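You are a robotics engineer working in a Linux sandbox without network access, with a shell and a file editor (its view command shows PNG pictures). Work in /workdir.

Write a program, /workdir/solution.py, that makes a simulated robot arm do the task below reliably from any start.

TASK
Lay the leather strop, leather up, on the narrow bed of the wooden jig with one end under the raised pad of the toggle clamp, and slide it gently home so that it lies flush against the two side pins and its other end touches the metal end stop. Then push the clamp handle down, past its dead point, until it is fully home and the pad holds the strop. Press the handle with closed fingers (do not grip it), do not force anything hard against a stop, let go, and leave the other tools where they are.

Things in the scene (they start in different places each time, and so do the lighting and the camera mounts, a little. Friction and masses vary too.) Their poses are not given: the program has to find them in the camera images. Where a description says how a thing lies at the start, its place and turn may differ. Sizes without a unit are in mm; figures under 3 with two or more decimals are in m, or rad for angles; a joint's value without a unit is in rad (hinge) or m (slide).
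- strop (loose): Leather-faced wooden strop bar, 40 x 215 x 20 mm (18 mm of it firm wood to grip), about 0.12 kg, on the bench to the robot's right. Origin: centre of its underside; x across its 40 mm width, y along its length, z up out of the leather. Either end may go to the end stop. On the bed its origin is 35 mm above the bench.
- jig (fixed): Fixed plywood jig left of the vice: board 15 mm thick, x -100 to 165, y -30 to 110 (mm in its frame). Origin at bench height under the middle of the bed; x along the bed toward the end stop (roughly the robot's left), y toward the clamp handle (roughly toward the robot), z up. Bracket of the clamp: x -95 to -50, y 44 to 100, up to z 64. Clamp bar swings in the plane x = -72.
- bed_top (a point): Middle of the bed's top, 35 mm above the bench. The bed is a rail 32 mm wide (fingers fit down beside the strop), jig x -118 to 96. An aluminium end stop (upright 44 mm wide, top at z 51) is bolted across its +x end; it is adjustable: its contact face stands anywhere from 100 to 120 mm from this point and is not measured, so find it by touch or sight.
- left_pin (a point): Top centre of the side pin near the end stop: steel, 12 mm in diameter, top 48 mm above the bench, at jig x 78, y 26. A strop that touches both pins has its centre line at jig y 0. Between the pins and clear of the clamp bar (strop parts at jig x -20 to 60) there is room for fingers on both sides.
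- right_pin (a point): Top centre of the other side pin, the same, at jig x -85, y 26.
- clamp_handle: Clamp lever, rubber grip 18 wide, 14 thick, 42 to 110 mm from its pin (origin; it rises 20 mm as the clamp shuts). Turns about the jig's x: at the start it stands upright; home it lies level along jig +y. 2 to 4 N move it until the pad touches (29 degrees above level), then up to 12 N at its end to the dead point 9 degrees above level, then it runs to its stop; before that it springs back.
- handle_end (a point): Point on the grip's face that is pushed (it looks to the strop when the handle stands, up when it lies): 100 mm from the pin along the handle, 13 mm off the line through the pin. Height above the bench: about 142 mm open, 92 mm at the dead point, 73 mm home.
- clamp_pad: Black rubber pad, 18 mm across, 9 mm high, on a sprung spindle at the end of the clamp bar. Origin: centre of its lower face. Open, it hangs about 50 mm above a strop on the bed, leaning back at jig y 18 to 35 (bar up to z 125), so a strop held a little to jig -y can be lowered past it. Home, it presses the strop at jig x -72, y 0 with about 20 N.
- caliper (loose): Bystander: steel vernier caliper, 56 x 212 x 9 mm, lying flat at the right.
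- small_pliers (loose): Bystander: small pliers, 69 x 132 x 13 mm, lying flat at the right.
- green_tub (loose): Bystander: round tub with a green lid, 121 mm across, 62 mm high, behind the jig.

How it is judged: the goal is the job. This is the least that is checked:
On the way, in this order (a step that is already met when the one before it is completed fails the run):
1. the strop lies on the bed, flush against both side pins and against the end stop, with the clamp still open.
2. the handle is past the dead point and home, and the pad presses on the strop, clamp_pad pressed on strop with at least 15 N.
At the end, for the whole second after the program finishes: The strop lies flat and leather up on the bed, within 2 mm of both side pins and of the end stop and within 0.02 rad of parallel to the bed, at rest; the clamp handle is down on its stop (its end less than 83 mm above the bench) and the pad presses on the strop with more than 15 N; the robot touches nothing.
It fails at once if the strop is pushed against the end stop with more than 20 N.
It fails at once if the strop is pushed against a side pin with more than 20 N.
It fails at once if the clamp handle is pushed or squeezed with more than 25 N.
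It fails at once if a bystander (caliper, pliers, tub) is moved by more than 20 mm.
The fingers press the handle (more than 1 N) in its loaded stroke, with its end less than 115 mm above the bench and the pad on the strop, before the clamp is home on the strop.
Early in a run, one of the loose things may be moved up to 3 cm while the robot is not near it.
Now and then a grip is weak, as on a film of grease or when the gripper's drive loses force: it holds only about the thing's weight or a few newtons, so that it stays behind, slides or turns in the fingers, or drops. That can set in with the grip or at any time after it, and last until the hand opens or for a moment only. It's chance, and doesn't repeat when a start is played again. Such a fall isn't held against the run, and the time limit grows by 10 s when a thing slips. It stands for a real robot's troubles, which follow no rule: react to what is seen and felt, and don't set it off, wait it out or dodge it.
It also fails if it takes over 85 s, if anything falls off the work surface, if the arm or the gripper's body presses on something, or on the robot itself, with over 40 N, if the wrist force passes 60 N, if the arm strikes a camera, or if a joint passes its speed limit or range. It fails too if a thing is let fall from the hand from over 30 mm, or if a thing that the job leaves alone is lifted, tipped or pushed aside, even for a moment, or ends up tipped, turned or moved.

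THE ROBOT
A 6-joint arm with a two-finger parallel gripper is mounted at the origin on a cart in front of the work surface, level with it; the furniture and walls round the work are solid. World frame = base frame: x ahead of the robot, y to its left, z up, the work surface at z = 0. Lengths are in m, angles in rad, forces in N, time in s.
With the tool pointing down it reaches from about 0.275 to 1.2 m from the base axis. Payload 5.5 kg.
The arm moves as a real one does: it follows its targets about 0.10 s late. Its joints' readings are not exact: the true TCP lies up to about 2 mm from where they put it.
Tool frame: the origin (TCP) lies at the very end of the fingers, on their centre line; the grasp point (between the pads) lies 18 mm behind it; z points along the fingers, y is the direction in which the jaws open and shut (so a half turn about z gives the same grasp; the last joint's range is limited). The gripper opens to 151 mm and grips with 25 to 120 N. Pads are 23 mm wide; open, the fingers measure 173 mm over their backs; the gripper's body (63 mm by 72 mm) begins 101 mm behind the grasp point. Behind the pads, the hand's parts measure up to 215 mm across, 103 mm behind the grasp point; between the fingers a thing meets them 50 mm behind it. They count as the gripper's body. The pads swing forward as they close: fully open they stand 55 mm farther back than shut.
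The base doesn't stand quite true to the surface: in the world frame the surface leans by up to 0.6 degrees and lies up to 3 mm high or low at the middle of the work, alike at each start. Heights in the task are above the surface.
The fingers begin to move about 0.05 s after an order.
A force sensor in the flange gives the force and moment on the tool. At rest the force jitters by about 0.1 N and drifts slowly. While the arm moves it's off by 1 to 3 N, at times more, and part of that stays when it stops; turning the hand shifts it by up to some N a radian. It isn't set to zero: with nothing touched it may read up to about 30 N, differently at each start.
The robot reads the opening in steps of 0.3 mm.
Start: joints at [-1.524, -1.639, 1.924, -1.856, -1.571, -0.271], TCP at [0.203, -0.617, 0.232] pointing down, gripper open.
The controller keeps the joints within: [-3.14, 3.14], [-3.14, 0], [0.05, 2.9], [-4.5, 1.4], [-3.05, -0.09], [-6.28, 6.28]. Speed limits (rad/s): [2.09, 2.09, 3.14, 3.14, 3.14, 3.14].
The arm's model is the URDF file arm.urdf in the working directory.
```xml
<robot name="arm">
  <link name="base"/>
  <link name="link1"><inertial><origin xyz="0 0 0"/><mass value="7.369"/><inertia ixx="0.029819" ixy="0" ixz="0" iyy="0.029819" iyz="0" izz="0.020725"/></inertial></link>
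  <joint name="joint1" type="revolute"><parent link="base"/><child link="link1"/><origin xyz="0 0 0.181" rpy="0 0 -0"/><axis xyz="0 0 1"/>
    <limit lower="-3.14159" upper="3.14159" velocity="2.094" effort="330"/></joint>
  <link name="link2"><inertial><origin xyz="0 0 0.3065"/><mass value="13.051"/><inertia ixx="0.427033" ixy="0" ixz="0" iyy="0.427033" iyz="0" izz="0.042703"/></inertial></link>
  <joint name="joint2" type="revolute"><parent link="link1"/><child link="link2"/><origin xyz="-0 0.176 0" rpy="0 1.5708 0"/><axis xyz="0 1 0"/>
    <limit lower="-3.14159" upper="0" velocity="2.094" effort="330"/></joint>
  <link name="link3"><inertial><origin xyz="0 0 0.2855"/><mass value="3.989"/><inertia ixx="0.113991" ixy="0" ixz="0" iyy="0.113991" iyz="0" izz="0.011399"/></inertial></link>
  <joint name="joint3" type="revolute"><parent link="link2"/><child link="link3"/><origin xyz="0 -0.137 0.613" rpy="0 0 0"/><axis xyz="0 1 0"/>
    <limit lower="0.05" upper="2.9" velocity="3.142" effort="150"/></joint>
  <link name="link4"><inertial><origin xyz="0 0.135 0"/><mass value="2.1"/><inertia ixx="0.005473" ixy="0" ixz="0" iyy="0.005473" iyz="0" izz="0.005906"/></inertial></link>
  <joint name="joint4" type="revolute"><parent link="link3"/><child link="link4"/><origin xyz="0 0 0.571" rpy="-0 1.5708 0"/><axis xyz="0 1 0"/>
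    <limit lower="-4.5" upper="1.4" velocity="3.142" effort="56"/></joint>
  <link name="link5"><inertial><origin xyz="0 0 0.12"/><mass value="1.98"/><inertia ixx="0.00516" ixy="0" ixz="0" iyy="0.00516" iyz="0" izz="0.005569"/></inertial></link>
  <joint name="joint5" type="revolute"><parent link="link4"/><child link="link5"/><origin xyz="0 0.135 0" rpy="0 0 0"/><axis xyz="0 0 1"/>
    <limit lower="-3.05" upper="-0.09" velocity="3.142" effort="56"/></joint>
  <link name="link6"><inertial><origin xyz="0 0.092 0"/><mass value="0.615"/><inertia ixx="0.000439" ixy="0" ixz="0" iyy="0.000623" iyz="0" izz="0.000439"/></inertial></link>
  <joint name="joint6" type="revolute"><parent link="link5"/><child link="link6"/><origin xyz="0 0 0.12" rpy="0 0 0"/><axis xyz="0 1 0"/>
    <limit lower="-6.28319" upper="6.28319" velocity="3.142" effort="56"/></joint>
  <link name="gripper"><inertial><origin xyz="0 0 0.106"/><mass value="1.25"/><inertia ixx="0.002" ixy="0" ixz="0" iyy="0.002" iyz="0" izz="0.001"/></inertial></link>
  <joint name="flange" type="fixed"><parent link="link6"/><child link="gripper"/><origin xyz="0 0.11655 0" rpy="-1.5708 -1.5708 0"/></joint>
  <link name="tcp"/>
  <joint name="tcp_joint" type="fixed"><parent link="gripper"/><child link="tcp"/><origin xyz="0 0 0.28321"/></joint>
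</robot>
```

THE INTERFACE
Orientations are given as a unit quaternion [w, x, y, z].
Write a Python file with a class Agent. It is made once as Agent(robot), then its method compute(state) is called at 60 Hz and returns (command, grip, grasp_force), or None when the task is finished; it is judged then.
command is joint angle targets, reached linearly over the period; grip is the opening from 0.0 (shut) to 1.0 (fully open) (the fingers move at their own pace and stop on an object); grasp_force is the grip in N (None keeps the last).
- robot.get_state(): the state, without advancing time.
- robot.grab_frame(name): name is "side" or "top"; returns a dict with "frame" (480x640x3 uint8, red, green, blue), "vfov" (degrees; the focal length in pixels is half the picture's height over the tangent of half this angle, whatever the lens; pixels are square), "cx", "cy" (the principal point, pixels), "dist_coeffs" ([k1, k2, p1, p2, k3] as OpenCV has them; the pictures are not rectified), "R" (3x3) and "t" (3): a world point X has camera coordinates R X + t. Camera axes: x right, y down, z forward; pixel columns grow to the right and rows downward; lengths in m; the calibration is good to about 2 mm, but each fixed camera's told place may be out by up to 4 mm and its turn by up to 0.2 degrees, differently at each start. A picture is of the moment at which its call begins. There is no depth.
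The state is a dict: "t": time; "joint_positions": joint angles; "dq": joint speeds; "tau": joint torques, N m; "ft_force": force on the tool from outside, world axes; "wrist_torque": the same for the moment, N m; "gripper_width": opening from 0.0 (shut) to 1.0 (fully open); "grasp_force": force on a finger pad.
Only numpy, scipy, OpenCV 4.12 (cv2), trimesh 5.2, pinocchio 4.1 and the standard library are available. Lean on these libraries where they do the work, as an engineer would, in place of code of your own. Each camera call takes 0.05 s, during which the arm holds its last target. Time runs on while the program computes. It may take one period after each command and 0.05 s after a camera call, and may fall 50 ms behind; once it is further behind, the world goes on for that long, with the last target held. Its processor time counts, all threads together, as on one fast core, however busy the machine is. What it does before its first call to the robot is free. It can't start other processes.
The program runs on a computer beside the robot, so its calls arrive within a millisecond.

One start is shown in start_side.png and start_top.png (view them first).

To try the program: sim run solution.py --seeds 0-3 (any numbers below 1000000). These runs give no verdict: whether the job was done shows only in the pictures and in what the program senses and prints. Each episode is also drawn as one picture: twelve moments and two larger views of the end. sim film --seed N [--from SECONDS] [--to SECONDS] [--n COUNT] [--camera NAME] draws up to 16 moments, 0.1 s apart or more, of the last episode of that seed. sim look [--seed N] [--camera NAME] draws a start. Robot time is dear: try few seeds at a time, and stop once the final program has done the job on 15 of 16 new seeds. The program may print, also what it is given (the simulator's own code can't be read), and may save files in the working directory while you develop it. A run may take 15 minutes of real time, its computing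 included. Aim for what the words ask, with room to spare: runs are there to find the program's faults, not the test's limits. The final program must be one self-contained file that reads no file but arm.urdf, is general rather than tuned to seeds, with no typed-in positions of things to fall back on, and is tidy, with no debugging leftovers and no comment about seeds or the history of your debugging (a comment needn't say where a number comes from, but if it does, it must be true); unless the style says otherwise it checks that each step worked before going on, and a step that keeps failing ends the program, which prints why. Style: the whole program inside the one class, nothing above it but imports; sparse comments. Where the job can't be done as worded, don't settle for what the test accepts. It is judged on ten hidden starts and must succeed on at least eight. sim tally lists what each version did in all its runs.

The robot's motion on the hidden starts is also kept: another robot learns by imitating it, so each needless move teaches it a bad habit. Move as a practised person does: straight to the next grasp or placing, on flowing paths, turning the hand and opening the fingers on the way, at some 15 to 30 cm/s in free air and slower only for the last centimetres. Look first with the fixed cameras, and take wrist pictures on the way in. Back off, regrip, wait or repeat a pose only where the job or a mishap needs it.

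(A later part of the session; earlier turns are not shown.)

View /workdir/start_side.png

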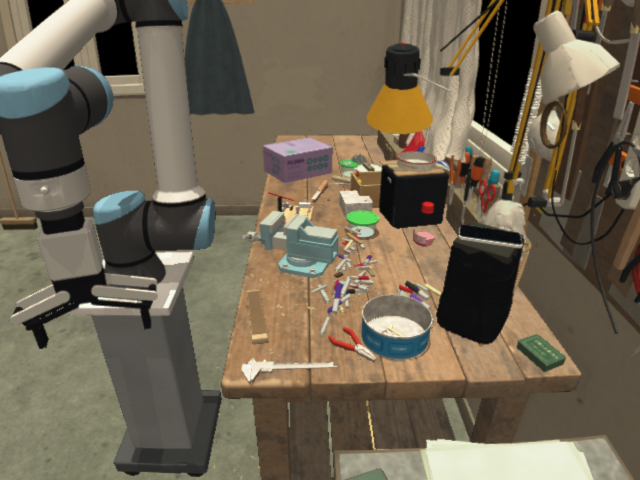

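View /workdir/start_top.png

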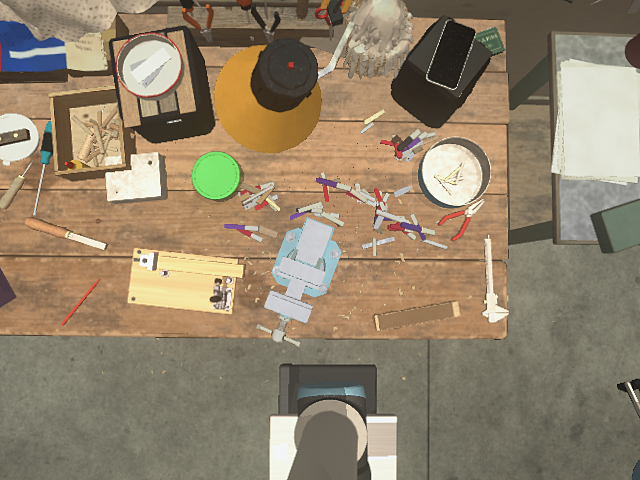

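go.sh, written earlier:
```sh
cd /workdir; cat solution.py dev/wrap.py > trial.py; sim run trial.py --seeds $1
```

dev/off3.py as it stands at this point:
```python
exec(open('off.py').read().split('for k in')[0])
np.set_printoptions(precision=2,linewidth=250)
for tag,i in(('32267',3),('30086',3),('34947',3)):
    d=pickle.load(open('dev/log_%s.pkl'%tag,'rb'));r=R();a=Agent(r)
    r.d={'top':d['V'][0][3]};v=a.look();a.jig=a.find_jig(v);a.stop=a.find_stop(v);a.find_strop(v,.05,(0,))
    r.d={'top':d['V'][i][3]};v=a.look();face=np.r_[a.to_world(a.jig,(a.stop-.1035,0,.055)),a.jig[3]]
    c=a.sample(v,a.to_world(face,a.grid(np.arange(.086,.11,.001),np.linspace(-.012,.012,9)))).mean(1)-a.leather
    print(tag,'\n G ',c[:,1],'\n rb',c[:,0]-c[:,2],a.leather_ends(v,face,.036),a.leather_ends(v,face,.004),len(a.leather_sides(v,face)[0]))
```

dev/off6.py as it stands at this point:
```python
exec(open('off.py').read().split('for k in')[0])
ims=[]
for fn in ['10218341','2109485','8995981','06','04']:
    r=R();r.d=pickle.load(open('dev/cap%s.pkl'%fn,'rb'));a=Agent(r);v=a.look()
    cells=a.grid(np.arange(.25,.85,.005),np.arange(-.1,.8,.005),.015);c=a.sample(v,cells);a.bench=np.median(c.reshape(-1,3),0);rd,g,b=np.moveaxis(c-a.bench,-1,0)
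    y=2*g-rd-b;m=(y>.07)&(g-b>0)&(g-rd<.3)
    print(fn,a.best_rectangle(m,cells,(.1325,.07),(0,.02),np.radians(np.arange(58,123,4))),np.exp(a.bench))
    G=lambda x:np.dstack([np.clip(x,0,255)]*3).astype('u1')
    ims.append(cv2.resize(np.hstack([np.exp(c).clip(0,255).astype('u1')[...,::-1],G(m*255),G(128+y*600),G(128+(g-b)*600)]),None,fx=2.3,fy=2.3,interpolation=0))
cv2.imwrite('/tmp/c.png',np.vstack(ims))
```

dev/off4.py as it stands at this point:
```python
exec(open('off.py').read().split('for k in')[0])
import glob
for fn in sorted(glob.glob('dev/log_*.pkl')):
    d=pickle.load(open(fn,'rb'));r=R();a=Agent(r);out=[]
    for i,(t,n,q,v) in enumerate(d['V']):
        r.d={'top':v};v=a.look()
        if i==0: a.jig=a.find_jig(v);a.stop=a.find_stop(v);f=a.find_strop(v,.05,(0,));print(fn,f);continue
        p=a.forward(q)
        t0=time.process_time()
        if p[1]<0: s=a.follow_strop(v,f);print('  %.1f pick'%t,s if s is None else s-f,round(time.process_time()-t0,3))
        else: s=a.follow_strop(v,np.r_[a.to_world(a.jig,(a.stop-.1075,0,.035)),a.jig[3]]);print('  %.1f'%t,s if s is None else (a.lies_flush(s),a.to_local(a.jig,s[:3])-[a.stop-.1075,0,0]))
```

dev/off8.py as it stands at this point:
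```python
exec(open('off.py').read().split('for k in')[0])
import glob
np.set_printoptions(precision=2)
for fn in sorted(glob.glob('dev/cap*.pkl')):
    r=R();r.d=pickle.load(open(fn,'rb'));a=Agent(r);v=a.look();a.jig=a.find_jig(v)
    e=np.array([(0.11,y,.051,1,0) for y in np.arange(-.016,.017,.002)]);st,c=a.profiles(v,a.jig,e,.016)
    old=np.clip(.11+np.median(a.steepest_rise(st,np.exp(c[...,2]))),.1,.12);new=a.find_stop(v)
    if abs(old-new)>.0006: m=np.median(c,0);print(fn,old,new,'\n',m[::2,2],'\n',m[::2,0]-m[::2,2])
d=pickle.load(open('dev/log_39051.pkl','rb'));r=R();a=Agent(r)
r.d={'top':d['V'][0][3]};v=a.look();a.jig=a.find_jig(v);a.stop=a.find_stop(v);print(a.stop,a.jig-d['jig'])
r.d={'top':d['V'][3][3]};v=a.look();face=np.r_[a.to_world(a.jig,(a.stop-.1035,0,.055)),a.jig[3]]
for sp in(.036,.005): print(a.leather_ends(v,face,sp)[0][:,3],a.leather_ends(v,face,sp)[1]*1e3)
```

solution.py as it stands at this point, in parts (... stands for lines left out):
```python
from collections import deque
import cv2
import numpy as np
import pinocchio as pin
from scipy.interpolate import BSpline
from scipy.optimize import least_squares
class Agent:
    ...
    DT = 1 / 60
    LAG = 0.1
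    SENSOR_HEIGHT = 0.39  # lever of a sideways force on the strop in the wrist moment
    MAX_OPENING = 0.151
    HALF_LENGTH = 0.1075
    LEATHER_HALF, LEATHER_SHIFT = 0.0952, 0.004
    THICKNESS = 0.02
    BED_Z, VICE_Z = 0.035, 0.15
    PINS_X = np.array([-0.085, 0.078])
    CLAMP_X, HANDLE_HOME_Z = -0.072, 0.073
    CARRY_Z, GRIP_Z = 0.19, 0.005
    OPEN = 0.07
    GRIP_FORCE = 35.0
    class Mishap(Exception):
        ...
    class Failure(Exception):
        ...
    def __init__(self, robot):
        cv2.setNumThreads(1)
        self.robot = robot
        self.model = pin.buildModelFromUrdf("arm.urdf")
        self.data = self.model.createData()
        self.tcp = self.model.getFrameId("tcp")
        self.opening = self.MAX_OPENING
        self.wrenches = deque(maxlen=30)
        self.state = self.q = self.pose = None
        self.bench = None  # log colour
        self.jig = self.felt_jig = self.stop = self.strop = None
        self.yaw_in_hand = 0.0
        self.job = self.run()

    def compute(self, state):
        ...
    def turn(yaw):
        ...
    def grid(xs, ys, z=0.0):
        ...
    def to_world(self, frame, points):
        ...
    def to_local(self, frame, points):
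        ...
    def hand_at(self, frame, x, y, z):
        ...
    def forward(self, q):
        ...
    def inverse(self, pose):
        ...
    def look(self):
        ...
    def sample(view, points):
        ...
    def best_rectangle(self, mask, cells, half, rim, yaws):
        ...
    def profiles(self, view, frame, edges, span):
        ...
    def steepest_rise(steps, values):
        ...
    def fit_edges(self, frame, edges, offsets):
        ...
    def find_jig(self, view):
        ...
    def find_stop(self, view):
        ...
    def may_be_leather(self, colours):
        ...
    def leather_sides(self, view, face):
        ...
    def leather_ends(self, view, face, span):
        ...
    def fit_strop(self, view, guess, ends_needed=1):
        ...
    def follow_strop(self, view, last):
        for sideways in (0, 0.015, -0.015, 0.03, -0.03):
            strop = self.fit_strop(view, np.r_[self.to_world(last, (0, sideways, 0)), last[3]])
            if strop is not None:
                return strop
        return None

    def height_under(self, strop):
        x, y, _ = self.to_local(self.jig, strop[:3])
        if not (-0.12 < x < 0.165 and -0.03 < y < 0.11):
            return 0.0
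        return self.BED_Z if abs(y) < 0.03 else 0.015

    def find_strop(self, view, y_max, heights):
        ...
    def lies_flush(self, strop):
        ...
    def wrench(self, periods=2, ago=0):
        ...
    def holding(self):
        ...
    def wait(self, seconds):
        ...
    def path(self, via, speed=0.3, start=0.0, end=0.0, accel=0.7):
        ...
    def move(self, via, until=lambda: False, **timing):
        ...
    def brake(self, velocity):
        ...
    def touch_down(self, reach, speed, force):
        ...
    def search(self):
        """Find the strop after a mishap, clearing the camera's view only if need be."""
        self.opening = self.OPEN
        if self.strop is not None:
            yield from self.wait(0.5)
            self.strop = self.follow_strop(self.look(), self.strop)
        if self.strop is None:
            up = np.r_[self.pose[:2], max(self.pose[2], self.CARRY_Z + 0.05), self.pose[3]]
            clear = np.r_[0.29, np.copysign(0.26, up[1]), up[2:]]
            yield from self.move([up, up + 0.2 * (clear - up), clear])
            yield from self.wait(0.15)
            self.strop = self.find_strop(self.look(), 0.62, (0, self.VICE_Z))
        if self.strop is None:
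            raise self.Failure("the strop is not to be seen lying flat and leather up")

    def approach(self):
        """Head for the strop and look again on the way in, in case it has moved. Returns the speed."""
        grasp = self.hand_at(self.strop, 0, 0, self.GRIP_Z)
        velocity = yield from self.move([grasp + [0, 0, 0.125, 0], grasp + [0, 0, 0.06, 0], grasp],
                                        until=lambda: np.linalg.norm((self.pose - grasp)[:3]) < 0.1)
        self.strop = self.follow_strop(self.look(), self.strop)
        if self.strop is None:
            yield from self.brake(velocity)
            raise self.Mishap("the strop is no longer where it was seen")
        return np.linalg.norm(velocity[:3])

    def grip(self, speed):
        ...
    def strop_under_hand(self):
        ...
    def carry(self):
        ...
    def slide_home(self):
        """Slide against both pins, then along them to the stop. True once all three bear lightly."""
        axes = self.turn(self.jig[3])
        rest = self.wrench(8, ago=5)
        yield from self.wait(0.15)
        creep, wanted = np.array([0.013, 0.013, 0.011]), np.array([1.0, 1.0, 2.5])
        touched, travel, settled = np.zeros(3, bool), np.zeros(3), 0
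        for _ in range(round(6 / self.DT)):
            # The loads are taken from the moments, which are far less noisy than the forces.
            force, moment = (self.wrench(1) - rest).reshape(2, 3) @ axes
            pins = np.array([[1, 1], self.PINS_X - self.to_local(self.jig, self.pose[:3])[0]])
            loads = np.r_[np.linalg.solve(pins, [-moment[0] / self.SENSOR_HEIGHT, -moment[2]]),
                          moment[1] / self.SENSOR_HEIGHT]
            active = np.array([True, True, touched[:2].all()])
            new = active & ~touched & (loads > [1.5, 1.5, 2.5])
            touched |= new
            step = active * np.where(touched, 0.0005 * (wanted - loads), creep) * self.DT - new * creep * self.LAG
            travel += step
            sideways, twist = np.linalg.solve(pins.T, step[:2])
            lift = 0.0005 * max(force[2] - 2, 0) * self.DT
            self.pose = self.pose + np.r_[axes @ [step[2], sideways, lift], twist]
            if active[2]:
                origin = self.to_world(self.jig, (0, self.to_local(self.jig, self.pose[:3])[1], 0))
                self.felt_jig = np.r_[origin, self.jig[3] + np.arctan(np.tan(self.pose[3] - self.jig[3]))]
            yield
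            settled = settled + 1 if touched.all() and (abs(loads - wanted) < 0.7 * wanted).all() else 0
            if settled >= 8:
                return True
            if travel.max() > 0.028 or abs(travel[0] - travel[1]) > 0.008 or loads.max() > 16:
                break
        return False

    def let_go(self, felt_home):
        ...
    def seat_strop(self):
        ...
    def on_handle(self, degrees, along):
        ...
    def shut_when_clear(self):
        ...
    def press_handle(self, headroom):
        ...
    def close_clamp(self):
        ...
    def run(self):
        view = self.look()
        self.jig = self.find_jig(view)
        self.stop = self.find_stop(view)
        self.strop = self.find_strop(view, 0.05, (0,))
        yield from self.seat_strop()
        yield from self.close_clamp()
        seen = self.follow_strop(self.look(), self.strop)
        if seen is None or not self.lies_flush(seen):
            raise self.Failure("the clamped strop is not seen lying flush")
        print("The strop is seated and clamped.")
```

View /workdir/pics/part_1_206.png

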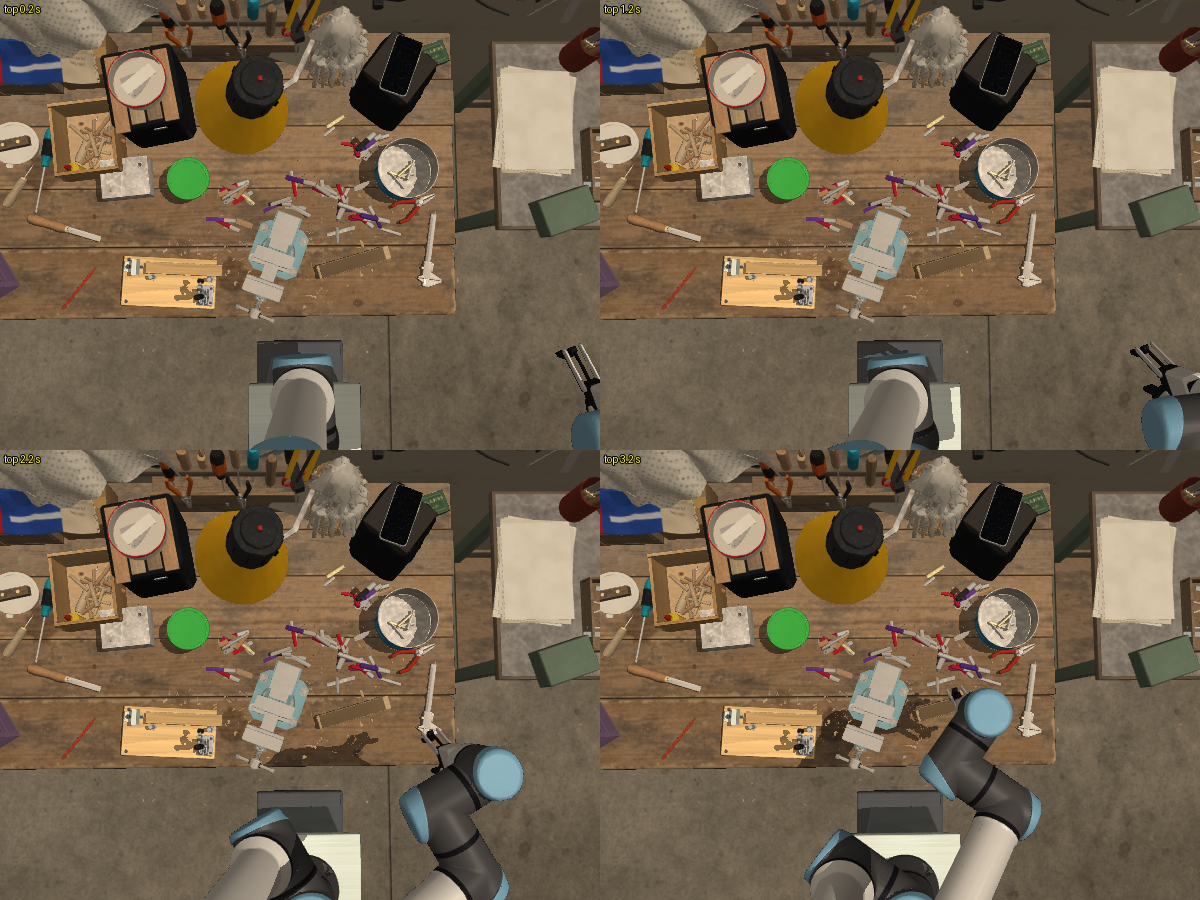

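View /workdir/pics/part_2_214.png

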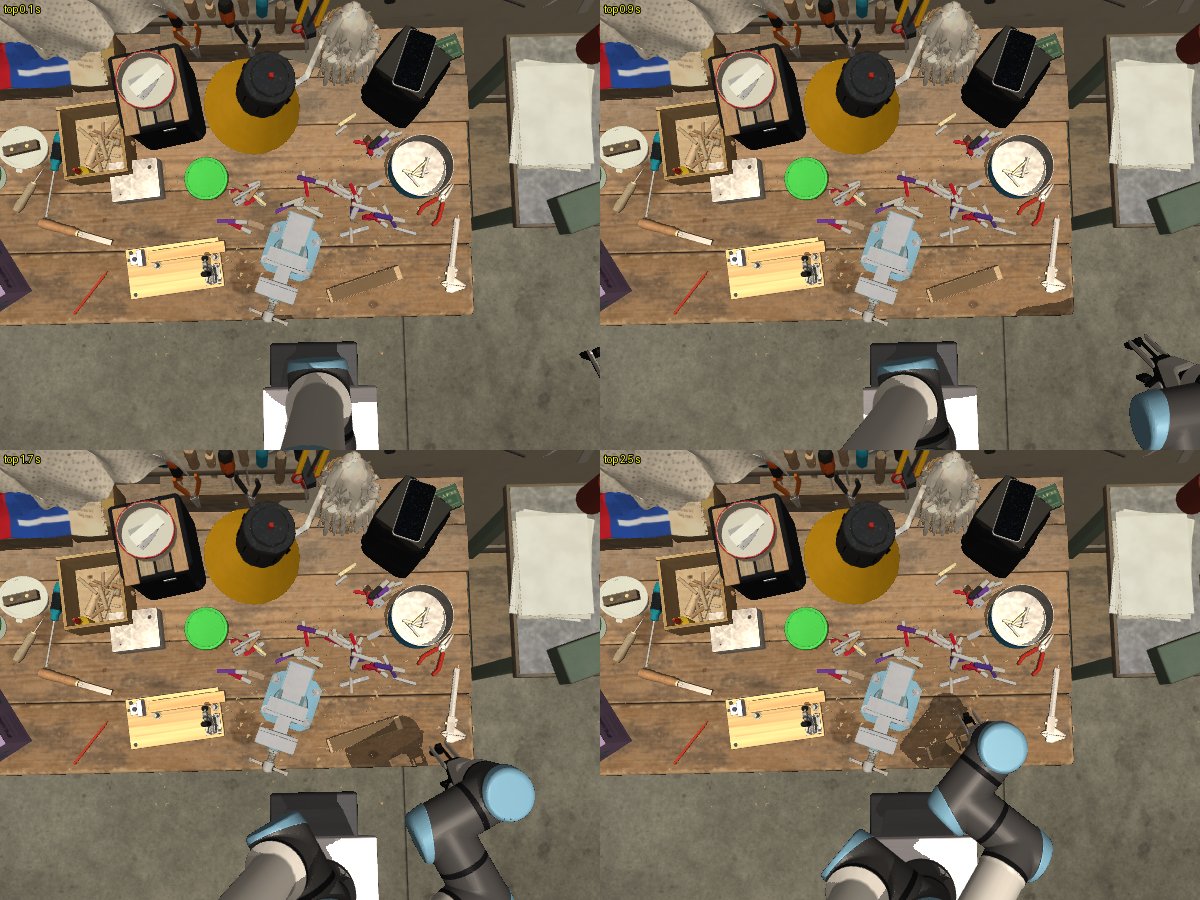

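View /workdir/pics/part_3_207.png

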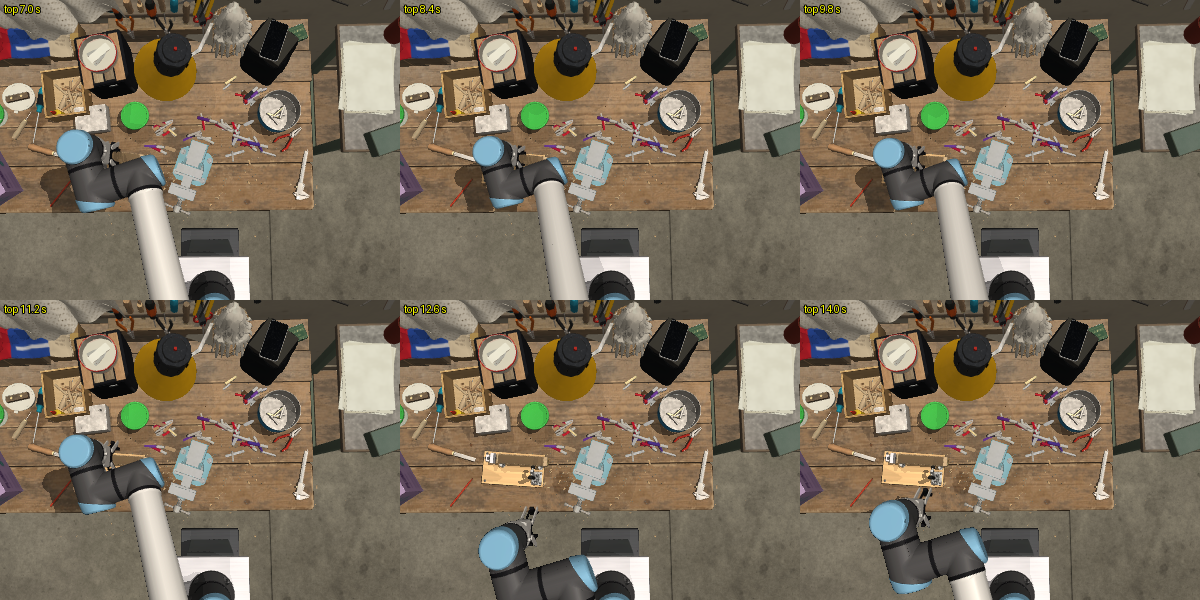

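```bash
cd /workdir; bash dev/go.sh 206-207 | grep -v drawn; bash dev/go.sh 214 | grep -v drawn
```

```text
seed 206: ran (22.39 s, 0.34 s of it while the program computed)
  peaks (forces smoothed over 0.04 s; joint_speed as a share of its limit): {'wrist_N': 11.36, 'joint_speed': 0.37}
  printed:
    2.6 s: the strop is no longer where it was seen
    slide peak 9.5 dur 2.6
    felt True [ 3.5 -1.8 -2.6] 0.0051
    seen gaps [ 0.7 -0.7  0.5]
    handle peak 11.1 load 11.5 home z 72.1
    seen gaps [1.  0.4 0.5]
    The strop is seated and clamped.
    log 34296
seed 207: ran (18.32 s, 0.17 s of it while the program computed)
  peaks (forces smoothed over 0.04 s; joint_speed as a share of its limit): {'wrist_N': 11.45, 'joint_speed': 0.33}
  printed:
    moved [ 0.007 -0.014  0.     0.049]
    slide peak 9.3 dur 2.3
    felt True [ 1.1 -4.5 -3.7] 0.0369
    handle peak 11.5 load 12.2 home z 71.7
    seen gaps [ 0.5  0.4 -0.6]
    The strop is seated and clamped.
    log 37454
2 run
seed 214: ran (21.74 s, 0.34 s of it while the program computed)
  peaks (forces smoothed over 0.04 s; joint_speed as a share of its limit): {'wrist_N': 12.17, 'joint_speed': 0.38}
  printed:
    2.6 s: the strop is no longer where it was seen
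    slide peak 8.6 dur 2.3
    felt True [ 1.1 -2.2 -3.2] 0.0087
    seen gaps [-0.8  1.2 -0.9]
    handle peak 11.1 load 11.5 home z 72.1
    seen gaps [ 0.1 -0.5 -1.2]
    The strop is seated and clamped.
    log 36922
1 run
```

```bash
cd /workdir/dev; cat > off9.py <<'E'
exec(open('off.py').read().split('for k in')[0])
rows=[]
for tag in ('34296','37454','36922'):
    d=pickle.load(open('dev/log_%s.pkl'%tag,'rb'));r=R();a=Agent(r);ims=[]
    for i in(0,1):
        r.d={'top':d['V'][i][3]};v=a.look()
        if i==0: a.jig=a.find_jig(v);f=a.find_strop(v,.05,(0,))
        s=a.follow_strop(v,f);g=f if s is None else s
        face=np.r_[a.to_world(g,(.004,0,.02)),g[3]];e,o=a.leather_sides(v,face)
        print(tag,i,s if s is None else s-f,len(e),np.mean(abs(o)<.0025),a.leather_ends(v,face,.036)[1])
        im=np.exp(a.sample(v,a.to_world(face,a.grid(np.arange(-.14,.14,.0004),np.arange(-.06,.06,.0004))))).clip(0,255).astype('u1')[...,::-1].transpose(1,0,2).copy()
        for k,(x,y,_,_,n) in zip(o,e): cv2.circle(im,(int((x+.14)/.0004),int((y+n*k+.06)/.0004)),1,(0,0,255))
        ims.append(im)
        if i and s is None:
            c=a.sample(v,a.to_world(face,a.grid(np.arange(.085,.108,.001),np.linspace(-.012,.012,13)))).mean(1)-a.bench;print(c[:,1].round(2),(c[:,0]-c[:,2]).round(2))
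    rows.append(np.hstack(ims))
cv2.imwrite('/tmp/c.png',np.vstack(rows))
E
python3 off9.py
```

View /tmp/c.png

```text
34296 0 [ 0.  0.  0. -0.] 117 0.9829059829059829 [0.     0.0005]
34296 1 None 4 1.0 []
[-0.04 -0.04 -0.05 -0.05 -0.04 -0.06 -0.08 -0.05  0.02  0.09  0.12  0.16  0.19  0.19  0.13 -0.01 -0.15 -0.22 -0.25 -0.25 -0.28 -0.3  -0.33] [-0.02 -0.02 -0.01 -0.01 -0.01 -0.01 -0.02 -0.02 -0.02 -0.03 -0.03 -0.03 -0.03 -0.03 -0.04 -0.04 -0.04 -0.04 -0.03 -0.03 -0.03 -0.04 -0.04]
37454 0 [-0.      0.      0.      0.0001] 116 0.9913793103448276 [0.0005 0.0005]
37454 1 [ 0.0067 -0.0142  0.      0.0485] 42 0.9761904761904762 [0.]
36922 0 [-0.     -0.      0.     -0.0001] 117 0.9743589743589743 [0.0005 0.0005]
36922 1 None 3 1.0 []
[-0.38 -0.38 -0.41 -0.47 -0.51 -0.49 -0.45 -0.42 -0.38 -0.36 -0.38 -0.44 -0.5  -0.53 -0.53 -0.54 -0.55 -0.54 -0.5  -0.43 -0.36 -0.31 -0.3 ] [-0.08 -0.08 -0.08 -0.08 -0.08 -0.07 -0.07 -0.08 -0.08 -0.09 -0.09 -0.08 -0.07 -0.06 -0.07 -0.07 -0.07 -0.07 -0.07 -0.08 -0.08 -0.08 -0.08]
```

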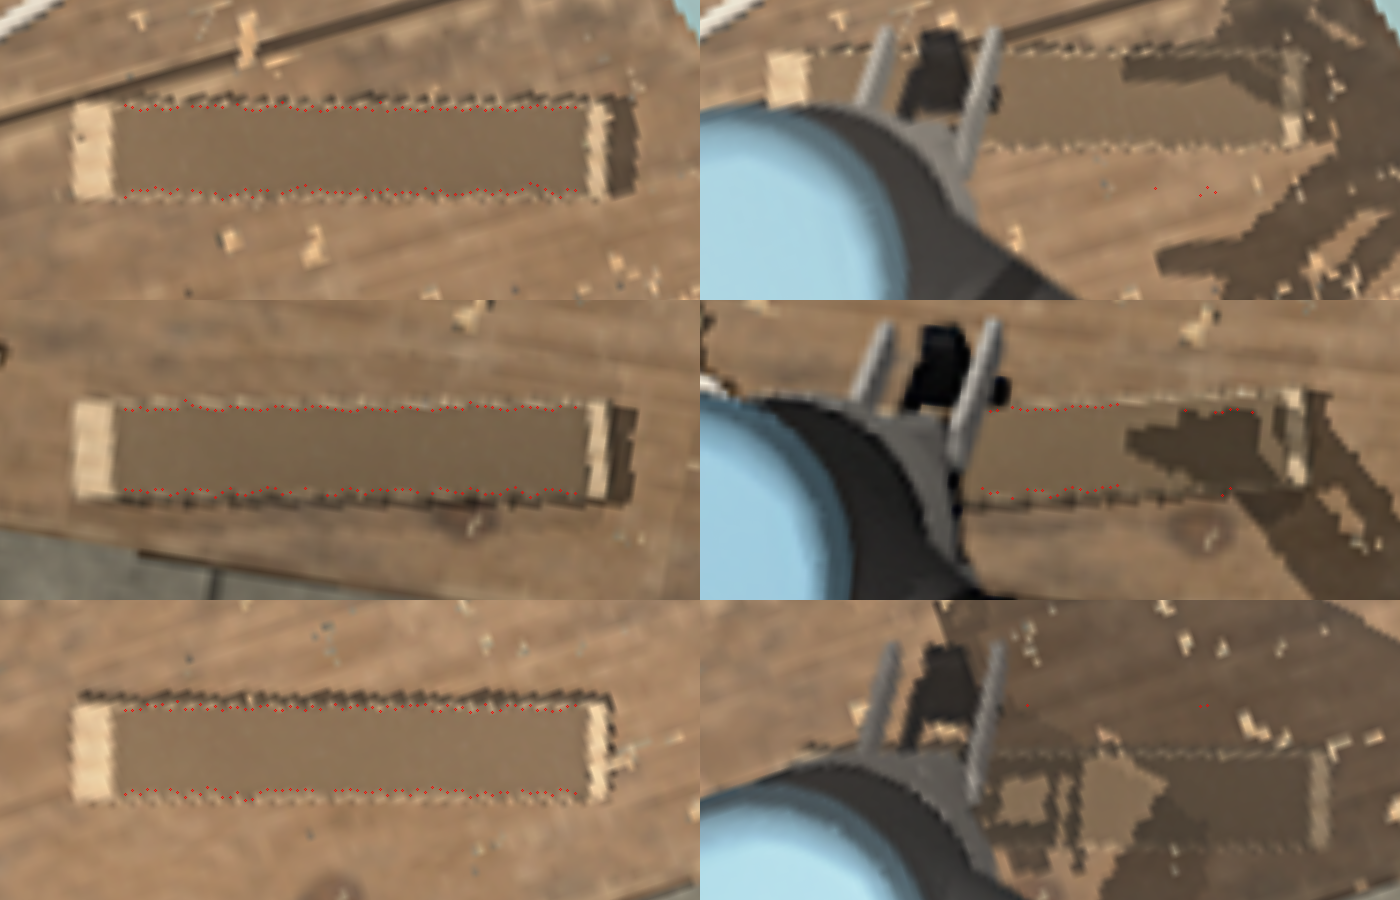

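```bash
cd /workdir; cp solution.py dev/v1.py; python3 - <<'E'
s=open('solution.py').read()
def rep(a,b):
    global s
    assert s.count(a)==1,a
    s=s.replace(a,b)
rep("""    def height_under(""",'''    def track_shift(self, view, strop):
        """Follow a small shift on the bench by hue alone, which the hand's shadow leaves unchanged."""
        step = 0.001
        cells = self.grid(np.arange(-155, 156) * step, np.arange(-68, 69) * step, self.THICKNESS)
        red, green, blue = np.moveaxis(self.sample(view, self.to_world(strop, cells)) - self.bench, -1, 0)
        wooden = (abs(red - blue) < 0.22).astype(np.float32)
        less_red = np.clip((green - red) / 0.03 - 1, -1, 1).astype(np.float32)
        outline = np.pad(np.ones((215, 41), np.float32), 8, constant_values=-1)
        score = cv2.matchTemplate(less_red * wooden, outline, cv2.TM_CCORR)
        i, j = np.unravel_index(score.argmax(), score.shape)
        if score[i, j] < 0.1 * outline.size:
            return None
        return np.r_[self.to_world(strop, ((i - 40) * step, (j - 40) * step, 0)), strop[3]]

    def height_under(''')
rep("""        self.strop = self.follow_strop(self.look(), self.strop)
        if self.strop is None:
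            yield from self.brake""","""        self.strop = self.track_shift(self.look(), self.strop)
        if self.strop is None:
            yield from self.brake""")
rep("""                self.felt_jig = np.r_[origin, self.jig[3] + np.arctan(np.tan(self.pose[3] - self.jig[3]))]
""","""                self.felt_jig = np.r_[origin, self.jig[3]]
""")
rep("abs(travel[0] - travel[1]) > 0.008","abs(travel[0] - travel[1]) > 0.012")
open('solution.py','w').write(s)
E
cd dev; cat > off10.py <<'E'
exec(open('off.py').read().split('for k in')[0])
import glob
np.set_printoptions(precision=1)
mt=cv2.matchTemplate;last=[0]
def spy(a,b,m):
    o=mt(a,b,m);last[0]=o.max()/b.size;return o
cv2.matchTemplate=spy
for fn in sorted(glob.glob('dev/log_*.pkl')):
    d=pickle.load(open(fn,'rb'));r=R();a=Agent(r);r.d={'top':d['V'][0][3]};v=a.look();a.jig=a.find_jig(v);f=a.find_strop(v,.05,(0,))
    if a.forward(d['V'][1][2])[1]>0: continue
    r.d={'top':d['V'][1][3]};v=a.look();t=time.process_time();s=a.track_shift(v,f);t=time.process_time()-t;g=a.follow_strop(v,f)
    if g is None: r.d={'top':d['V'][2][3]};g=a.find_strop(a.look(),.6,(0,))
    print(fn,round(float(last[0]),2),s if s is None else a.to_local(f,s[:3])*1e3,'ref',a.to_local(f,g[:3])*1e3,round(t,3))
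E=[];S=[]
for fn in sorted(glob.glob('dev/cap*.pkl')):
    d=pickle.load(open(fn,'rb'));r=R();r.d=d;a=Agent(r);v=a.look();a.jig=a.find_jig(v);f=a.find_strop(v,.05,(0,))
    for i in range(8):
        t=dict(d['top']);m=np.zeros((480,640),'f4');u=proj(t,f[:3])
        for k in range(4): cv2.ellipse(m,(tuple(u+rng.uniform(-45,45,2)),(rng.uniform(10,90),rng.uniform(8,50)),rng.uniform(0,180)),1,-1)
        m=cv2.GaussianBlur(m,(0,0),.6);fr=(t['frame']*(1-m[...,None]*.5)+m[...,None]*rng.normal(0,.7,(480,640,3))+.5).clip(0,255).astype('u1')
        cv2.circle(fr,(int(u[0]+35),int(u[1]+5)),42,(90,90,90),-1);t['frame']=fr;r.d={'top':t}
        an=rng.uniform(0,7);s=a.track_shift(a.look(),f+np.r_[np.cos(an),np.sin(an),0,0]*rng.uniform(0,.03));S.append(last[0])
        E.append([99,99] if s is None else a.to_local(f,s[:3])[:2]*1e3)
        if abs(np.array(E[-1])).max()>4: print(fn,E[-1],round(float(S[-1]),2))
print(np.median(E,0),np.percentile(np.abs(E),[50,95,100],axis=0),np.percentile(S,[0,5,50])*100)
E
python3 off10.py
```

```text
dev/log_30086.pkl 0.01 None ref [ 0.5 -0.9  0. ] 0.013
dev/log_32125.pkl 0.13 [ 0. -1.  0.] ref [-0. -0.  0.] 0.017
dev/log_33159.pkl 0.08 None ref [0.  0.2 0. ] 0.016
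dev/log_33612.pkl 0.07 None ref [0.5 0.2 0. ] 0.016
dev/log_34296.pkl 0.15 [ -1. -22.   0.] ref [ -2.1 -20.4   0. ] 0.015
dev/log_34861.pkl 0.11 [ -7. -20.   0.] ref [ -9.  -20.5   0. ] 0.018
dev/log_34863.pkl 0.11 [ -7. -20.   0.] ref [ -9.5 -20.4   0. ] 0.014
dev/log_34947.pkl 0.08 None ref [-0.   0.2  0. ] 0.015
dev/log_36922.pkl 0.26 [11. 18.  0.] ref [ 8.7 19.4  0. ] 0.015
dev/log_37454.pkl 0.08 None ref [-12.9  -8.9   0. ] 0.015
dev/log_37660.pkl 0.06 None ref [  3.  -20.2   0. ] 0.013
dev/log_39051.pkl 0.01 None ref [ 10.5 -14.9   0. ] 0.016
dev/log_39790.pkl 0.05 None ref [  6.5 -14.6   0. ] 0.013
dev/cap00.pkl [99, 99] 0.06
dev/cap00.pkl [99, 99] 0.07
dev/cap00.pkl [99, 99] 0.07
dev/cap00.pkl [99, 99] 0.06
dev/cap00.pkl [99, 99] 0.06
dev/cap00.pkl [99, 99] 0.07
dev/cap00.pkl [99, 99] 0.07
dev/cap00.pkl [99, 99] 0.07
dev/cap01.pkl [99, 99] 0.04
dev/cap01.pkl [99, 99] 0.03
dev/cap01.pkl [99, 99] 0.03
dev/cap01.pkl [99, 99] 0.03
dev/cap01.pkl [99, 99] 0.02
dev/cap01.pkl [99, 99] 0.03
dev/cap01.pkl [99, 99] 0.04
dev/cap01.pkl [99, 99] 0.02
dev/cap02.pkl [99, 99] 0.06
dev/cap02.pkl [99, 99] 0.09
dev/cap02.pkl [99, 99] 0.06
dev/cap02.pkl [99, 99] 0.06
dev/cap02.pkl [99, 99] 0.07
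dev/cap02.pkl [99, 99] 0.06
dev/cap02.pkl [99, 99] 0.06
dev/cap02.pkl [99, 99] 0.07
dev/cap03.pkl [99, 99] 0.08
dev/cap03.pkl [99, 99] 0.1
dev/cap03.pkl [99, 99] 0.08
dev/cap03.pkl [99, 99] 0.08
dev/cap03.pkl [99, 99] 0.07
dev/cap03.pkl [99, 99] 0.07
dev/cap03.pkl [99, 99] 0.08
dev/cap03.pkl [99, 99] 0.08
dev/cap04.pkl [99, 99] 0.07
dev/cap04.pkl [99, 99] 0.05
dev/cap04.pkl [99, 99] 0.06
dev/cap04.pkl [99, 99] 0.05
dev/cap04.pkl [99, 99] 0.07
dev/cap04.pkl [99, 99] 0.06
dev/cap04.pkl [99, 99] 0.07
dev/cap04.pkl [99, 99] 0.05
dev/cap05.pkl [99, 99] 0.04
dev/cap05.pkl [99, 99] 0.03
dev/cap05.pkl [99, 99] 0.03
dev/cap05.pkl [99, 99] 0.03
dev/cap05.pkl [99, 99] 0.05
dev/cap05.pkl [99, 99] 0.06
dev/cap05.pkl [99, 99] 0.03
dev/cap05.pkl [99, 99] 0.06
dev/cap06.pkl [99, 99] 0.0
dev/cap06.pkl [99, 99] -0.01
dev/cap06.pkl [99, 99] 0.0
dev/cap06.pkl [99, 99] -0.0
dev/cap06.pkl [99, 99] 0.0
dev/cap06.pkl [99, 99] 0.01
dev/cap06.pkl [99, 99] -0.01
dev/cap06.pkl [99, 99] 0.0
dev/cap07.pkl [99, 99] 0.06
dev/cap07.pkl [99, 99] 0.08
dev/cap07.pkl [99, 99] 0.07
dev/cap07.pkl [99, 99] 0.07
dev/cap07.pkl [99, 99] 0.08
dev/cap07.pkl [99, 99] 0.08
dev/cap07.pkl [99, 99] 0.06
dev/cap07.pkl [99, 99] 0.06
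dev/cap08.pkl [99, 99] 0.05
dev/cap08.pkl [99, 99] 0.05
dev/cap08.pkl [99, 99] 0.05
dev/cap08.pkl [99, 99] 0.04
dev/cap08.pkl [99, 99] 0.04
dev/cap08.pkl [99, 99] 0.04
dev/cap08.pkl [99, 99] 0.04
dev/cap08.pkl [99, 99] 0.04
dev/cap09.pkl [99, 99] 0.06
dev/cap09.pkl [99, 99] 0.06
dev/cap09.pkl [99, 99] 0.07
dev/cap09.pkl [99, 99] 0.05
dev/cap09.pkl [99, 99] 0.05
dev/cap09.pkl [99, 99] 0.06
dev/cap09.pkl [99, 99] 0.06
dev/cap09.pkl [99, 99] 0.07
dev/cap10.pkl [99, 99] 0.04
dev/cap10.pkl [99, 99] 0.05
dev/cap10.pkl [99, 99] 0.04
dev/cap10.pkl [99, 99] 0.04
dev/cap10.pkl [99, 99] 0.04
dev/cap10.pkl [99, 99] 0.05
dev/cap10.pkl [99, 99] 0.05
dev/cap10.pkl [99, 99] 0.06
dev/cap1009163.pkl [99, 99] 0.08
dev/cap1009163.pkl [99, 99] 0.07
dev/cap1009163.pkl [99, 99] 0.08
dev/cap1009163.pkl [99, 99] 0.06
dev/cap1009163.pkl [99, 99] 0.07
dev/cap1009163.pkl [99, 99] 0.07
dev/cap1009163.pkl [99, 99] 0.06
dev/cap1009163.pkl [99, 99] 0.06
dev/cap11.pkl [99, 99] 0.06
dev/cap11.pkl [99, 99] 0.05
dev/cap11.pkl [99, 99] 0.05
dev/cap11.pkl [99, 99] 0.06
dev/cap11.pkl [99, 99] 0.06
dev/cap11.pkl [99, 99] 0.05
dev/cap11.pkl [99, 99] 0.06
dev/cap11.pkl [99, 99] 0.06
dev/cap11669590.pkl [99, 99] 0.09
dev/cap11669590.pkl [99, 99] 0.09
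dev/cap11669590.pkl [99, 99] 0.09
dev/cap11669590.pkl [99, 99] 0.09
dev/cap11669590.pkl [99, 99] 0.08
dev/cap11669590.pkl [99, 99] 0.09
dev/cap1559037.pkl [99, 99] 0.07
dev/cap1559037.pkl [99, 99] 0.08
dev/cap1559037.pkl [99, 99] 0.07
dev/cap1559037.pkl [99, 99] 0.08
dev/cap1559037.pkl [99, 99] 0.08
dev/cap1559037.pkl [99, 99] 0.08
dev/cap1559037.pkl [99, 99] 0.07
dev/cap1559037.pkl [99, 99] 0.07
dev/cap15798693.pkl [99, 99] 0.07
dev/cap15798693.pkl [99, 99] 0.07
dev/cap15798693.pkl [99, 99] 0.09
dev/cap15798693.pkl [99, 99] 0.06
dev/cap15798693.pkl [99, 99] 0.07
dev/cap15798693.pkl [99, 99] 0.07
dev/cap15798693.pkl [99, 99] 0.08
dev/cap15798693.pkl [99, 99] 0.1
dev/cap16386152.pkl [99, 99] 0.06
dev/cap16386152.pkl [99, 99] 0.06
dev/cap16386152.pkl [99, 99] 0.08
dev/cap16386152.pkl [99, 99] 0.06
dev/cap16386152.pkl [99, 99] 0.09
dev/cap16386152.pkl [42.3 60.2] 0.18
dev/cap16386152.pkl [99, 99] 0.06
dev/cap16386152.pkl [99, 99] 0.06
dev/cap16764521.pkl [99, 99] 0.1
dev/cap16764521.pkl [99, 99] 0.1
dev/cap16764521.pkl [99, 99] 0.08
dev/cap16764521.pkl [99, 99] 0.09
dev/cap16764521.pkl [99, 99] 0.09
dev/cap16764521.pkl [99, 99] 0.08
dev/cap16764521.pkl [99, 99] 0.1
dev/cap19002817.pkl [99, 99] -0.02
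dev/cap19002817.pkl [99, 99] -0.03
dev/cap19002817.pkl [99, 99] -0.02
dev/cap19002817.pkl [99, 99] -0.02
dev/cap19002817.pkl [99, 99] -0.0
dev/cap19002817.pkl [99, 99] -0.02
dev/cap19002817.pkl [99, 99] 0.0
dev/cap19002817.pkl [99, 99] 0.0
dev/cap20013008.pkl [99, 99] 0.04
dev/cap20013008.pkl [99, 99] 0.04
dev/cap20013008.pkl [99, 99] 0.06
dev/cap20013008.pkl [99, 99] 0.04
dev/cap20013008.pkl [99, 99] 0.05
dev/cap20013008.pkl [99, 99] 0.04
dev/cap20013008.pkl [99, 99] 0.03
dev/cap20013008.pkl [99, 99] 0.03
dev/cap2109485.pkl [99, 99] 0.06
dev/cap2109485.pkl [99, 99] 0.07
dev/cap2109485.pkl [99, 99] 0.09
dev/cap2109485.pkl [99, 99] 0.07
dev/cap2109485.pkl [99, 99] 0.06
dev/cap2109485.pkl [99, 99] 0.06
dev/cap2109485.pkl [99, 99] 0.07
dev/cap2109485.pkl [99, 99] 0.06
dev/cap2603361.pkl [99, 99] 0.09
dev/cap2603361.pkl [99, 99] 0.08
dev/cap2603361.pkl [99, 99] 0.08
dev/cap2603361.pkl [99, 99] 0.09
dev/cap2603361.pkl [99, 99] 0.08
dev/cap2603361.pkl [99, 99] 0.08
dev/cap2603361.pkl [99, 99] 0.1
dev/cap2603361.pkl [99, 99] 0.08
dev/cap2745322.pkl [99, 99] 0.04
dev/cap2745322.pkl [99, 99] 0.04
dev/cap2745322.pkl [99, 99] 0.05
dev/cap2745322.pkl [99, 99] 0.05
dev/cap2745322.pkl [99, 99] 0.04
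dev/cap2745322.pkl [99, 99] 0.06
dev/cap2745322.pkl [99, 99] 0.04
dev/cap2745322.pkl [99, 99] 0.05
dev/cap28450938.pkl [99, 99] 0.04
dev/cap28450938.pkl [99, 99] 0.03
dev/cap28450938.pkl [99, 99] 0.04
dev/cap28450938.pkl [99, 99] 0.03
dev/cap28450938.pkl [99, 99] 0.04
dev/cap28450938.pkl [99, 99] 0.05
dev/cap28450938.pkl [99, 99] 0.04
dev/cap28450938.pkl [99, 99] 0.03
dev/cap2904263.pkl [99, 99] 0.0
dev/cap2904263.pkl [99, 99] 0.01
dev/cap2904263.pkl [99, 99] 0.01
dev/cap2904263.pkl [99, 99] -0.01
dev/cap2904263.pkl [99, 99] 0.02
dev/cap2904263.pkl [99, 99] 0.01
dev/cap2904263.pkl [99, 99] 0.01
dev/cap2904263.pkl [99, 99] 0.02
dev/cap3151071.pkl [99, 99] 0.05
dev/cap3151071.pkl [99, 99] 0.04
dev/cap3151071.pkl [99, 99] 0.05
dev/cap3151071.pkl [99, 99] 0.05
dev/cap3151071.pkl [99, 99] 0.05
dev/cap3151071.pkl [99, 99] 0.06
dev/cap3151071.pkl [99, 99] 0.04
dev/cap3151071.pkl [99, 99] 0.04
dev/cap3787340.pkl [99, 99] 0.05
dev/cap3787340.pkl [99, 99] 0.06
dev/cap3787340.pkl [99, 99] 0.05
dev/cap3787340.pkl [99, 99] 0.08
dev/cap3787340.pkl [99, 99] 0.06
dev/cap3787340.pkl [99, 99] 0.06
dev/cap3787340.pkl [99, 99] 0.05
dev/cap3787340.pkl [99, 99] 0.06
dev/cap4048422.pkl [99, 99] 0.04
dev/cap4048422.pkl [99, 99] 0.01
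dev/cap4048422.pkl [99, 99] 0.03
dev/cap4048422.pkl [99, 99] 0.03
dev/cap4048422.pkl [99, 99] 0.01
dev/cap4048422.pkl [99, 99] 0.01
dev/cap4048422.pkl [99, 99] 0.01
dev/cap4048422.pkl [99, 99] 0.01
dev/cap5372927.pkl [99, 99] 0.06
dev/cap5372927.pkl [99, 99] 0.07
dev/cap5372927.pkl [99, 99] 0.08
dev/cap5372927.pkl [99, 99] 0.07
dev/cap5372927.pkl [99, 99] 0.08
dev/cap5372927.pkl [99, 99] 0.08
dev/cap5372927.pkl [99, 99] 0.08
dev/cap5372927.pkl [99, 99] 0.08
dev/cap6794362.pkl [99, 99] 0.06
dev/cap6794362.pkl [99, 99] 0.07
dev/cap6794362.pkl [99, 99] 0.06
dev/cap6794362.pkl [99, 99] 0.06
dev/cap6794362.pkl [99, 99] 0.06
dev/cap6794362.pkl [99, 99] 0.08
dev/cap6794362.pkl [99, 99] 0.06
dev/cap6794362.pkl [99, 99] 0.07
dev/cap7256744.pkl [99, 99] 0.04
dev/cap7256744.pkl [99, 99] 0.04
dev/cap7256744.pkl [99, 99] 0.03
dev/cap7256744.pkl [99, 99] 0.03
dev/cap7256744.pkl [99, 99] 0.02
dev/cap7256744.pkl [99, 99] 0.03
dev/cap7256744.pkl [99, 99] 0.03
dev/cap7256744.pkl [99, 99] 0.03
dev/cap8745871.pkl [99, 99] 0.08
dev/cap8745871.pkl [99, 99] 0.07
dev/cap8745871.pkl [99, 99] 0.06
dev/cap8745871.pkl [99, 99] 0.07
dev/cap8745871.pkl [99, 99] 0.06
dev/cap8745871.pkl [99, 99] 0.07
dev/cap8745871.pkl [99, 99] 0.08
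dev/cap8745871.pkl [99, 99] 0.06
dev/cap9355095.pkl [99, 99] 0.05
dev/cap9355095.pkl [99, 99] 0.06
dev/cap9355095.pkl [99, 99] 0.04
dev/cap9355095.pkl [99, 99] 0.06
dev/cap9355095.pkl [99, 99] 0.06
dev/cap9355095.pkl [99, 99] 0.04
dev/cap9355095.pkl [99, 99] 0.07
dev/cap9355095.pkl [99, 99] 0.05
dev/cap9739541.pkl [99, 99] 0.03
dev/cap9739541.pkl [99, 99] 0.04
dev/cap9739541.pkl [99, 99] 0.05
dev/cap9739541.pkl [99, 99] 0.03
dev/cap9739541.pkl [99, 99] 0.02
dev/cap9739541.pkl [99, 99] 0.03
dev/cap9739541.pkl [99, 99] 0.03
dev/cap9739541.pkl [99, 99] 0.04
[99. 99.] [[99. 99.]
 [99. 99.]
 [99. 99.]] [-2.5  0.4  5.9]
```

```bash
cd /workdir; python3 - <<'E'
s=open('solution.py').read()
def rep(a,b):
    global s
    assert s.count(a)==1,a
    s=s.replace(a,b)
a=s.index("    def track_shift");b=s.index("    def height_under")
s=s[:a]+'''    def track_shift(self, before, after, strop):
        """Follow a shift on the bench by matching slopes of brightness and hue, capped so that shadows count little."""
        step, reach = 0.001, 38
        cells = self.grid(np.arange(-150, 151) * step, np.arange(-62, 63) * step, self.THICKNESS)
        slopes = []
        for view in (before, after):
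            red, green, blue = np.moveaxis(self.sample(view, self.to_world(strop, cells)) - self.bench, -1, 0)
            wooden = cv2.erode((abs(red - blue) < 0.25).astype(np.float32), np.ones((7, 7)))
            cues = [cv2.GaussianBlur(cue.astype(np.float32), (0, 0), 1.5) for cue in (green / 0.03, (red - green) / 0.008)]
            slopes.append(np.dstack([np.clip(g, -1, 1) * wooden for cue in cues for g in np.gradient(cue)]))
        pattern = slopes[0][reach:-reach, reach:-reach]
        score = cv2.matchTemplate(slopes[1], pattern, cv2.TM_CCORR) / (pattern**2).sum()
        i, j = np.unravel_index(score.argmax(), score.shape)
        if score[i, j] < 0.15:
            return None
        return np.r_[self.to_world(strop, ((i - reach) * step, (j - reach) * step, 0)), strop[3]]

'''+s[b:]
rep("self.track_shift(self.look(), self.strop)","self.track_shift(self.first_view, self.look(), self.strop)")
rep("        view = self.look()\n","        view = self.first_view = self.look()\n")
rep("self.state = self.q = self.pose = None","self.state = self.q = self.pose = self.first_view = None")
open('solution.py','w').write(s)
E
cd dev; cat > off10.py <<'E'
exec(open('off.py').read().split('for k in')[0])
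import glob
np.set_printoptions(precision=1)
mt=cv2.matchTemplate;last=[0,0]
def spy(a,b,m):
    o=mt(a,b,m);n=o/(b**2).sum();last[0]=n.max();i,j=np.unravel_index(n.argmax(),n.shape);n=n.copy();n[max(i-6,0):i+7,max(j-6,0):j+7]=-1;last[1]=n.max();return o
cv2.matchTemplate=spy
for fn in sorted(glob.glob('dev/log_*.pkl')):
    d=pickle.load(open(fn,'rb'));r=R();a=Agent(r);r.d={'top':d['V'][0][3]};v0=a.look();a.jig=a.find_jig(v0);f=a.find_strop(v0,.05,(0,))
    if a.forward(d['V'][1][2])[1]>0: continue
    r.d={'top':d['V'][1][3]};v=a.look();t=time.process_time();s=a.track_shift(v0,v,f);t=time.process_time()-t;g=a.follow_strop(v,f)
    if g is None: r.d={'top':d['V'][2][3]};g=a.find_strop(a.look(),.6,(0,))
    print(fn,np.array(last)*100,s if s is None else a.to_local(f,s[:3])*1e3,'ref',a.to_local(f,g[:3])*1e3,round(t,3))
E=[];S=[]
for fn in sorted(glob.glob('dev/cap*.pkl')):
    d=pickle.load(open(fn,'rb'));r=R();r.d=d;a=Agent(r);v0=a.look();a.jig=a.find_jig(v0);f=a.find_strop(v0,.05,(0,))
    for i in range(8):
        t=dict(d['top']);fr=t['frame'].astype('f4');m=np.zeros((480,640),'f4');u=proj(t,f[:3]+[0,0,.02])
        an=rng.uniform(0,7);sh=np.r_[np.cos(an),np.sin(an),0,0]*rng.uniform(0,.03);du=proj(t,(f+sh)[:3]+[0,0,.02])-u
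        k=np.zeros((480,640),'f4');cv2.fillPoly(k,[proj(t,a.to_world(f,[(-.112,-.024,.02),(.112,-.024,.02),(.112,.024,.02),(-.112,.024,.02)])).round().astype('i4')],1);k=k[...,None]
        M=np.c_[np.eye(2),du];bg=fr*(1-k)+k*np.roll(fr,(3,-330 if 0 else 0),(0,1))[::1]*0+k*np.roll(fr,(-8,int(u[0]-40)),(0,1))
        k2=cv2.warpAffine(k,M,(640,480))[...,None];fr=bg*(1-k2)+k2*cv2.warpAffine(fr,M,(640,480))
        for q in range(4): cv2.ellipse(m,(tuple(u+rng.uniform(-45,45,2)),(rng.uniform(10,90),rng.uniform(8,50)),rng.uniform(0,180)),1,-1)
        m=cv2.GaussianBlur(m,(0,0),.6);fr=(fr*(1-m[...,None]*.5)+rng.normal(0,.8,(480,640,3))+.5).clip(0,255).astype('u1')
        cv2.circle(fr,(int(u[0]+35),int(u[1]+5)),42,(90,90,90),-1);t['frame']=fr;r.d={'top':t}
        s=a.track_shift(v0,a.look(),f);S.append(list(last))
        E.append([99,99] if s is None else a.to_local(f+sh,s[:3])[:2]*1e3)
E=np.abs(E);S=np.array(S);print((E.max(1)>4).sum(),(E[:,0]==99).sum(),len(E),np.percentile(E,[50,95],axis=0),np.percentile(S[:,0],[0,5,50])*100);print(np.c_[E,S*100][E.max(1)>4][:15])
E
python3 off10.py
```

```text
dev/log_30086.pkl [60.1 28. ] [0. 0. 0.] ref [ 0.5 -0.9  0. ] 0.042
dev/log_32125.pkl [69.  21.3] [0. 0. 0.] ref [-0. -0.  0.] 0.05
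dev/log_33159.pkl [54.1 27.8] [0. 0. 0.] ref [0.  0.2 0. ] 0.057
dev/log_33612.pkl [56.7 27.3] [0. 0. 0.] ref [0.5 0.2 0. ] 0.039
dev/log_34296.pkl [39.2 24. ] [ -2. -21.   0.] ref [ -2.1 -20.4   0. ] 0.042
dev/log_34861.pkl [36.9 23.1] [ -9. -20.   0.] ref [ -9.  -20.5   0. ] 0.044
dev/log_34863.pkl [36.6 23.4] [ -9. -20.   0.] ref [ -9.5 -20.4   0. ] 0.041
dev/log_34947.pkl [45.1 20.7] [0. 0. 0.] ref [-0.   0.2  0. ] 0.037
dev/log_36922.pkl [27.5 21.3] [10. 19.  0.] ref [ 8.7 19.4  0. ] 0.043
dev/log_37454.pkl [34.1 28.5] [-13.  -9.   0.] ref [-12.9  -8.9   0. ] 0.047
dev/log_37660.pkl [40.  25.8] [  3. -20.   0.] ref [  3.  -20.2   0. ] 0.04
dev/log_39051.pkl [33.1 23.2] [  9. -15.   0.] ref [ 10.5 -14.9   0. ] 0.037
dev/log_39790.pkl [40.9 29.7] [  6. -14.   0.] ref [  6.5 -14.6   0. ] 0.035
0 0 288 [[0.2 0.2]
 [0.6 0.6]] [25.9 29.1 36.8]
[]
```

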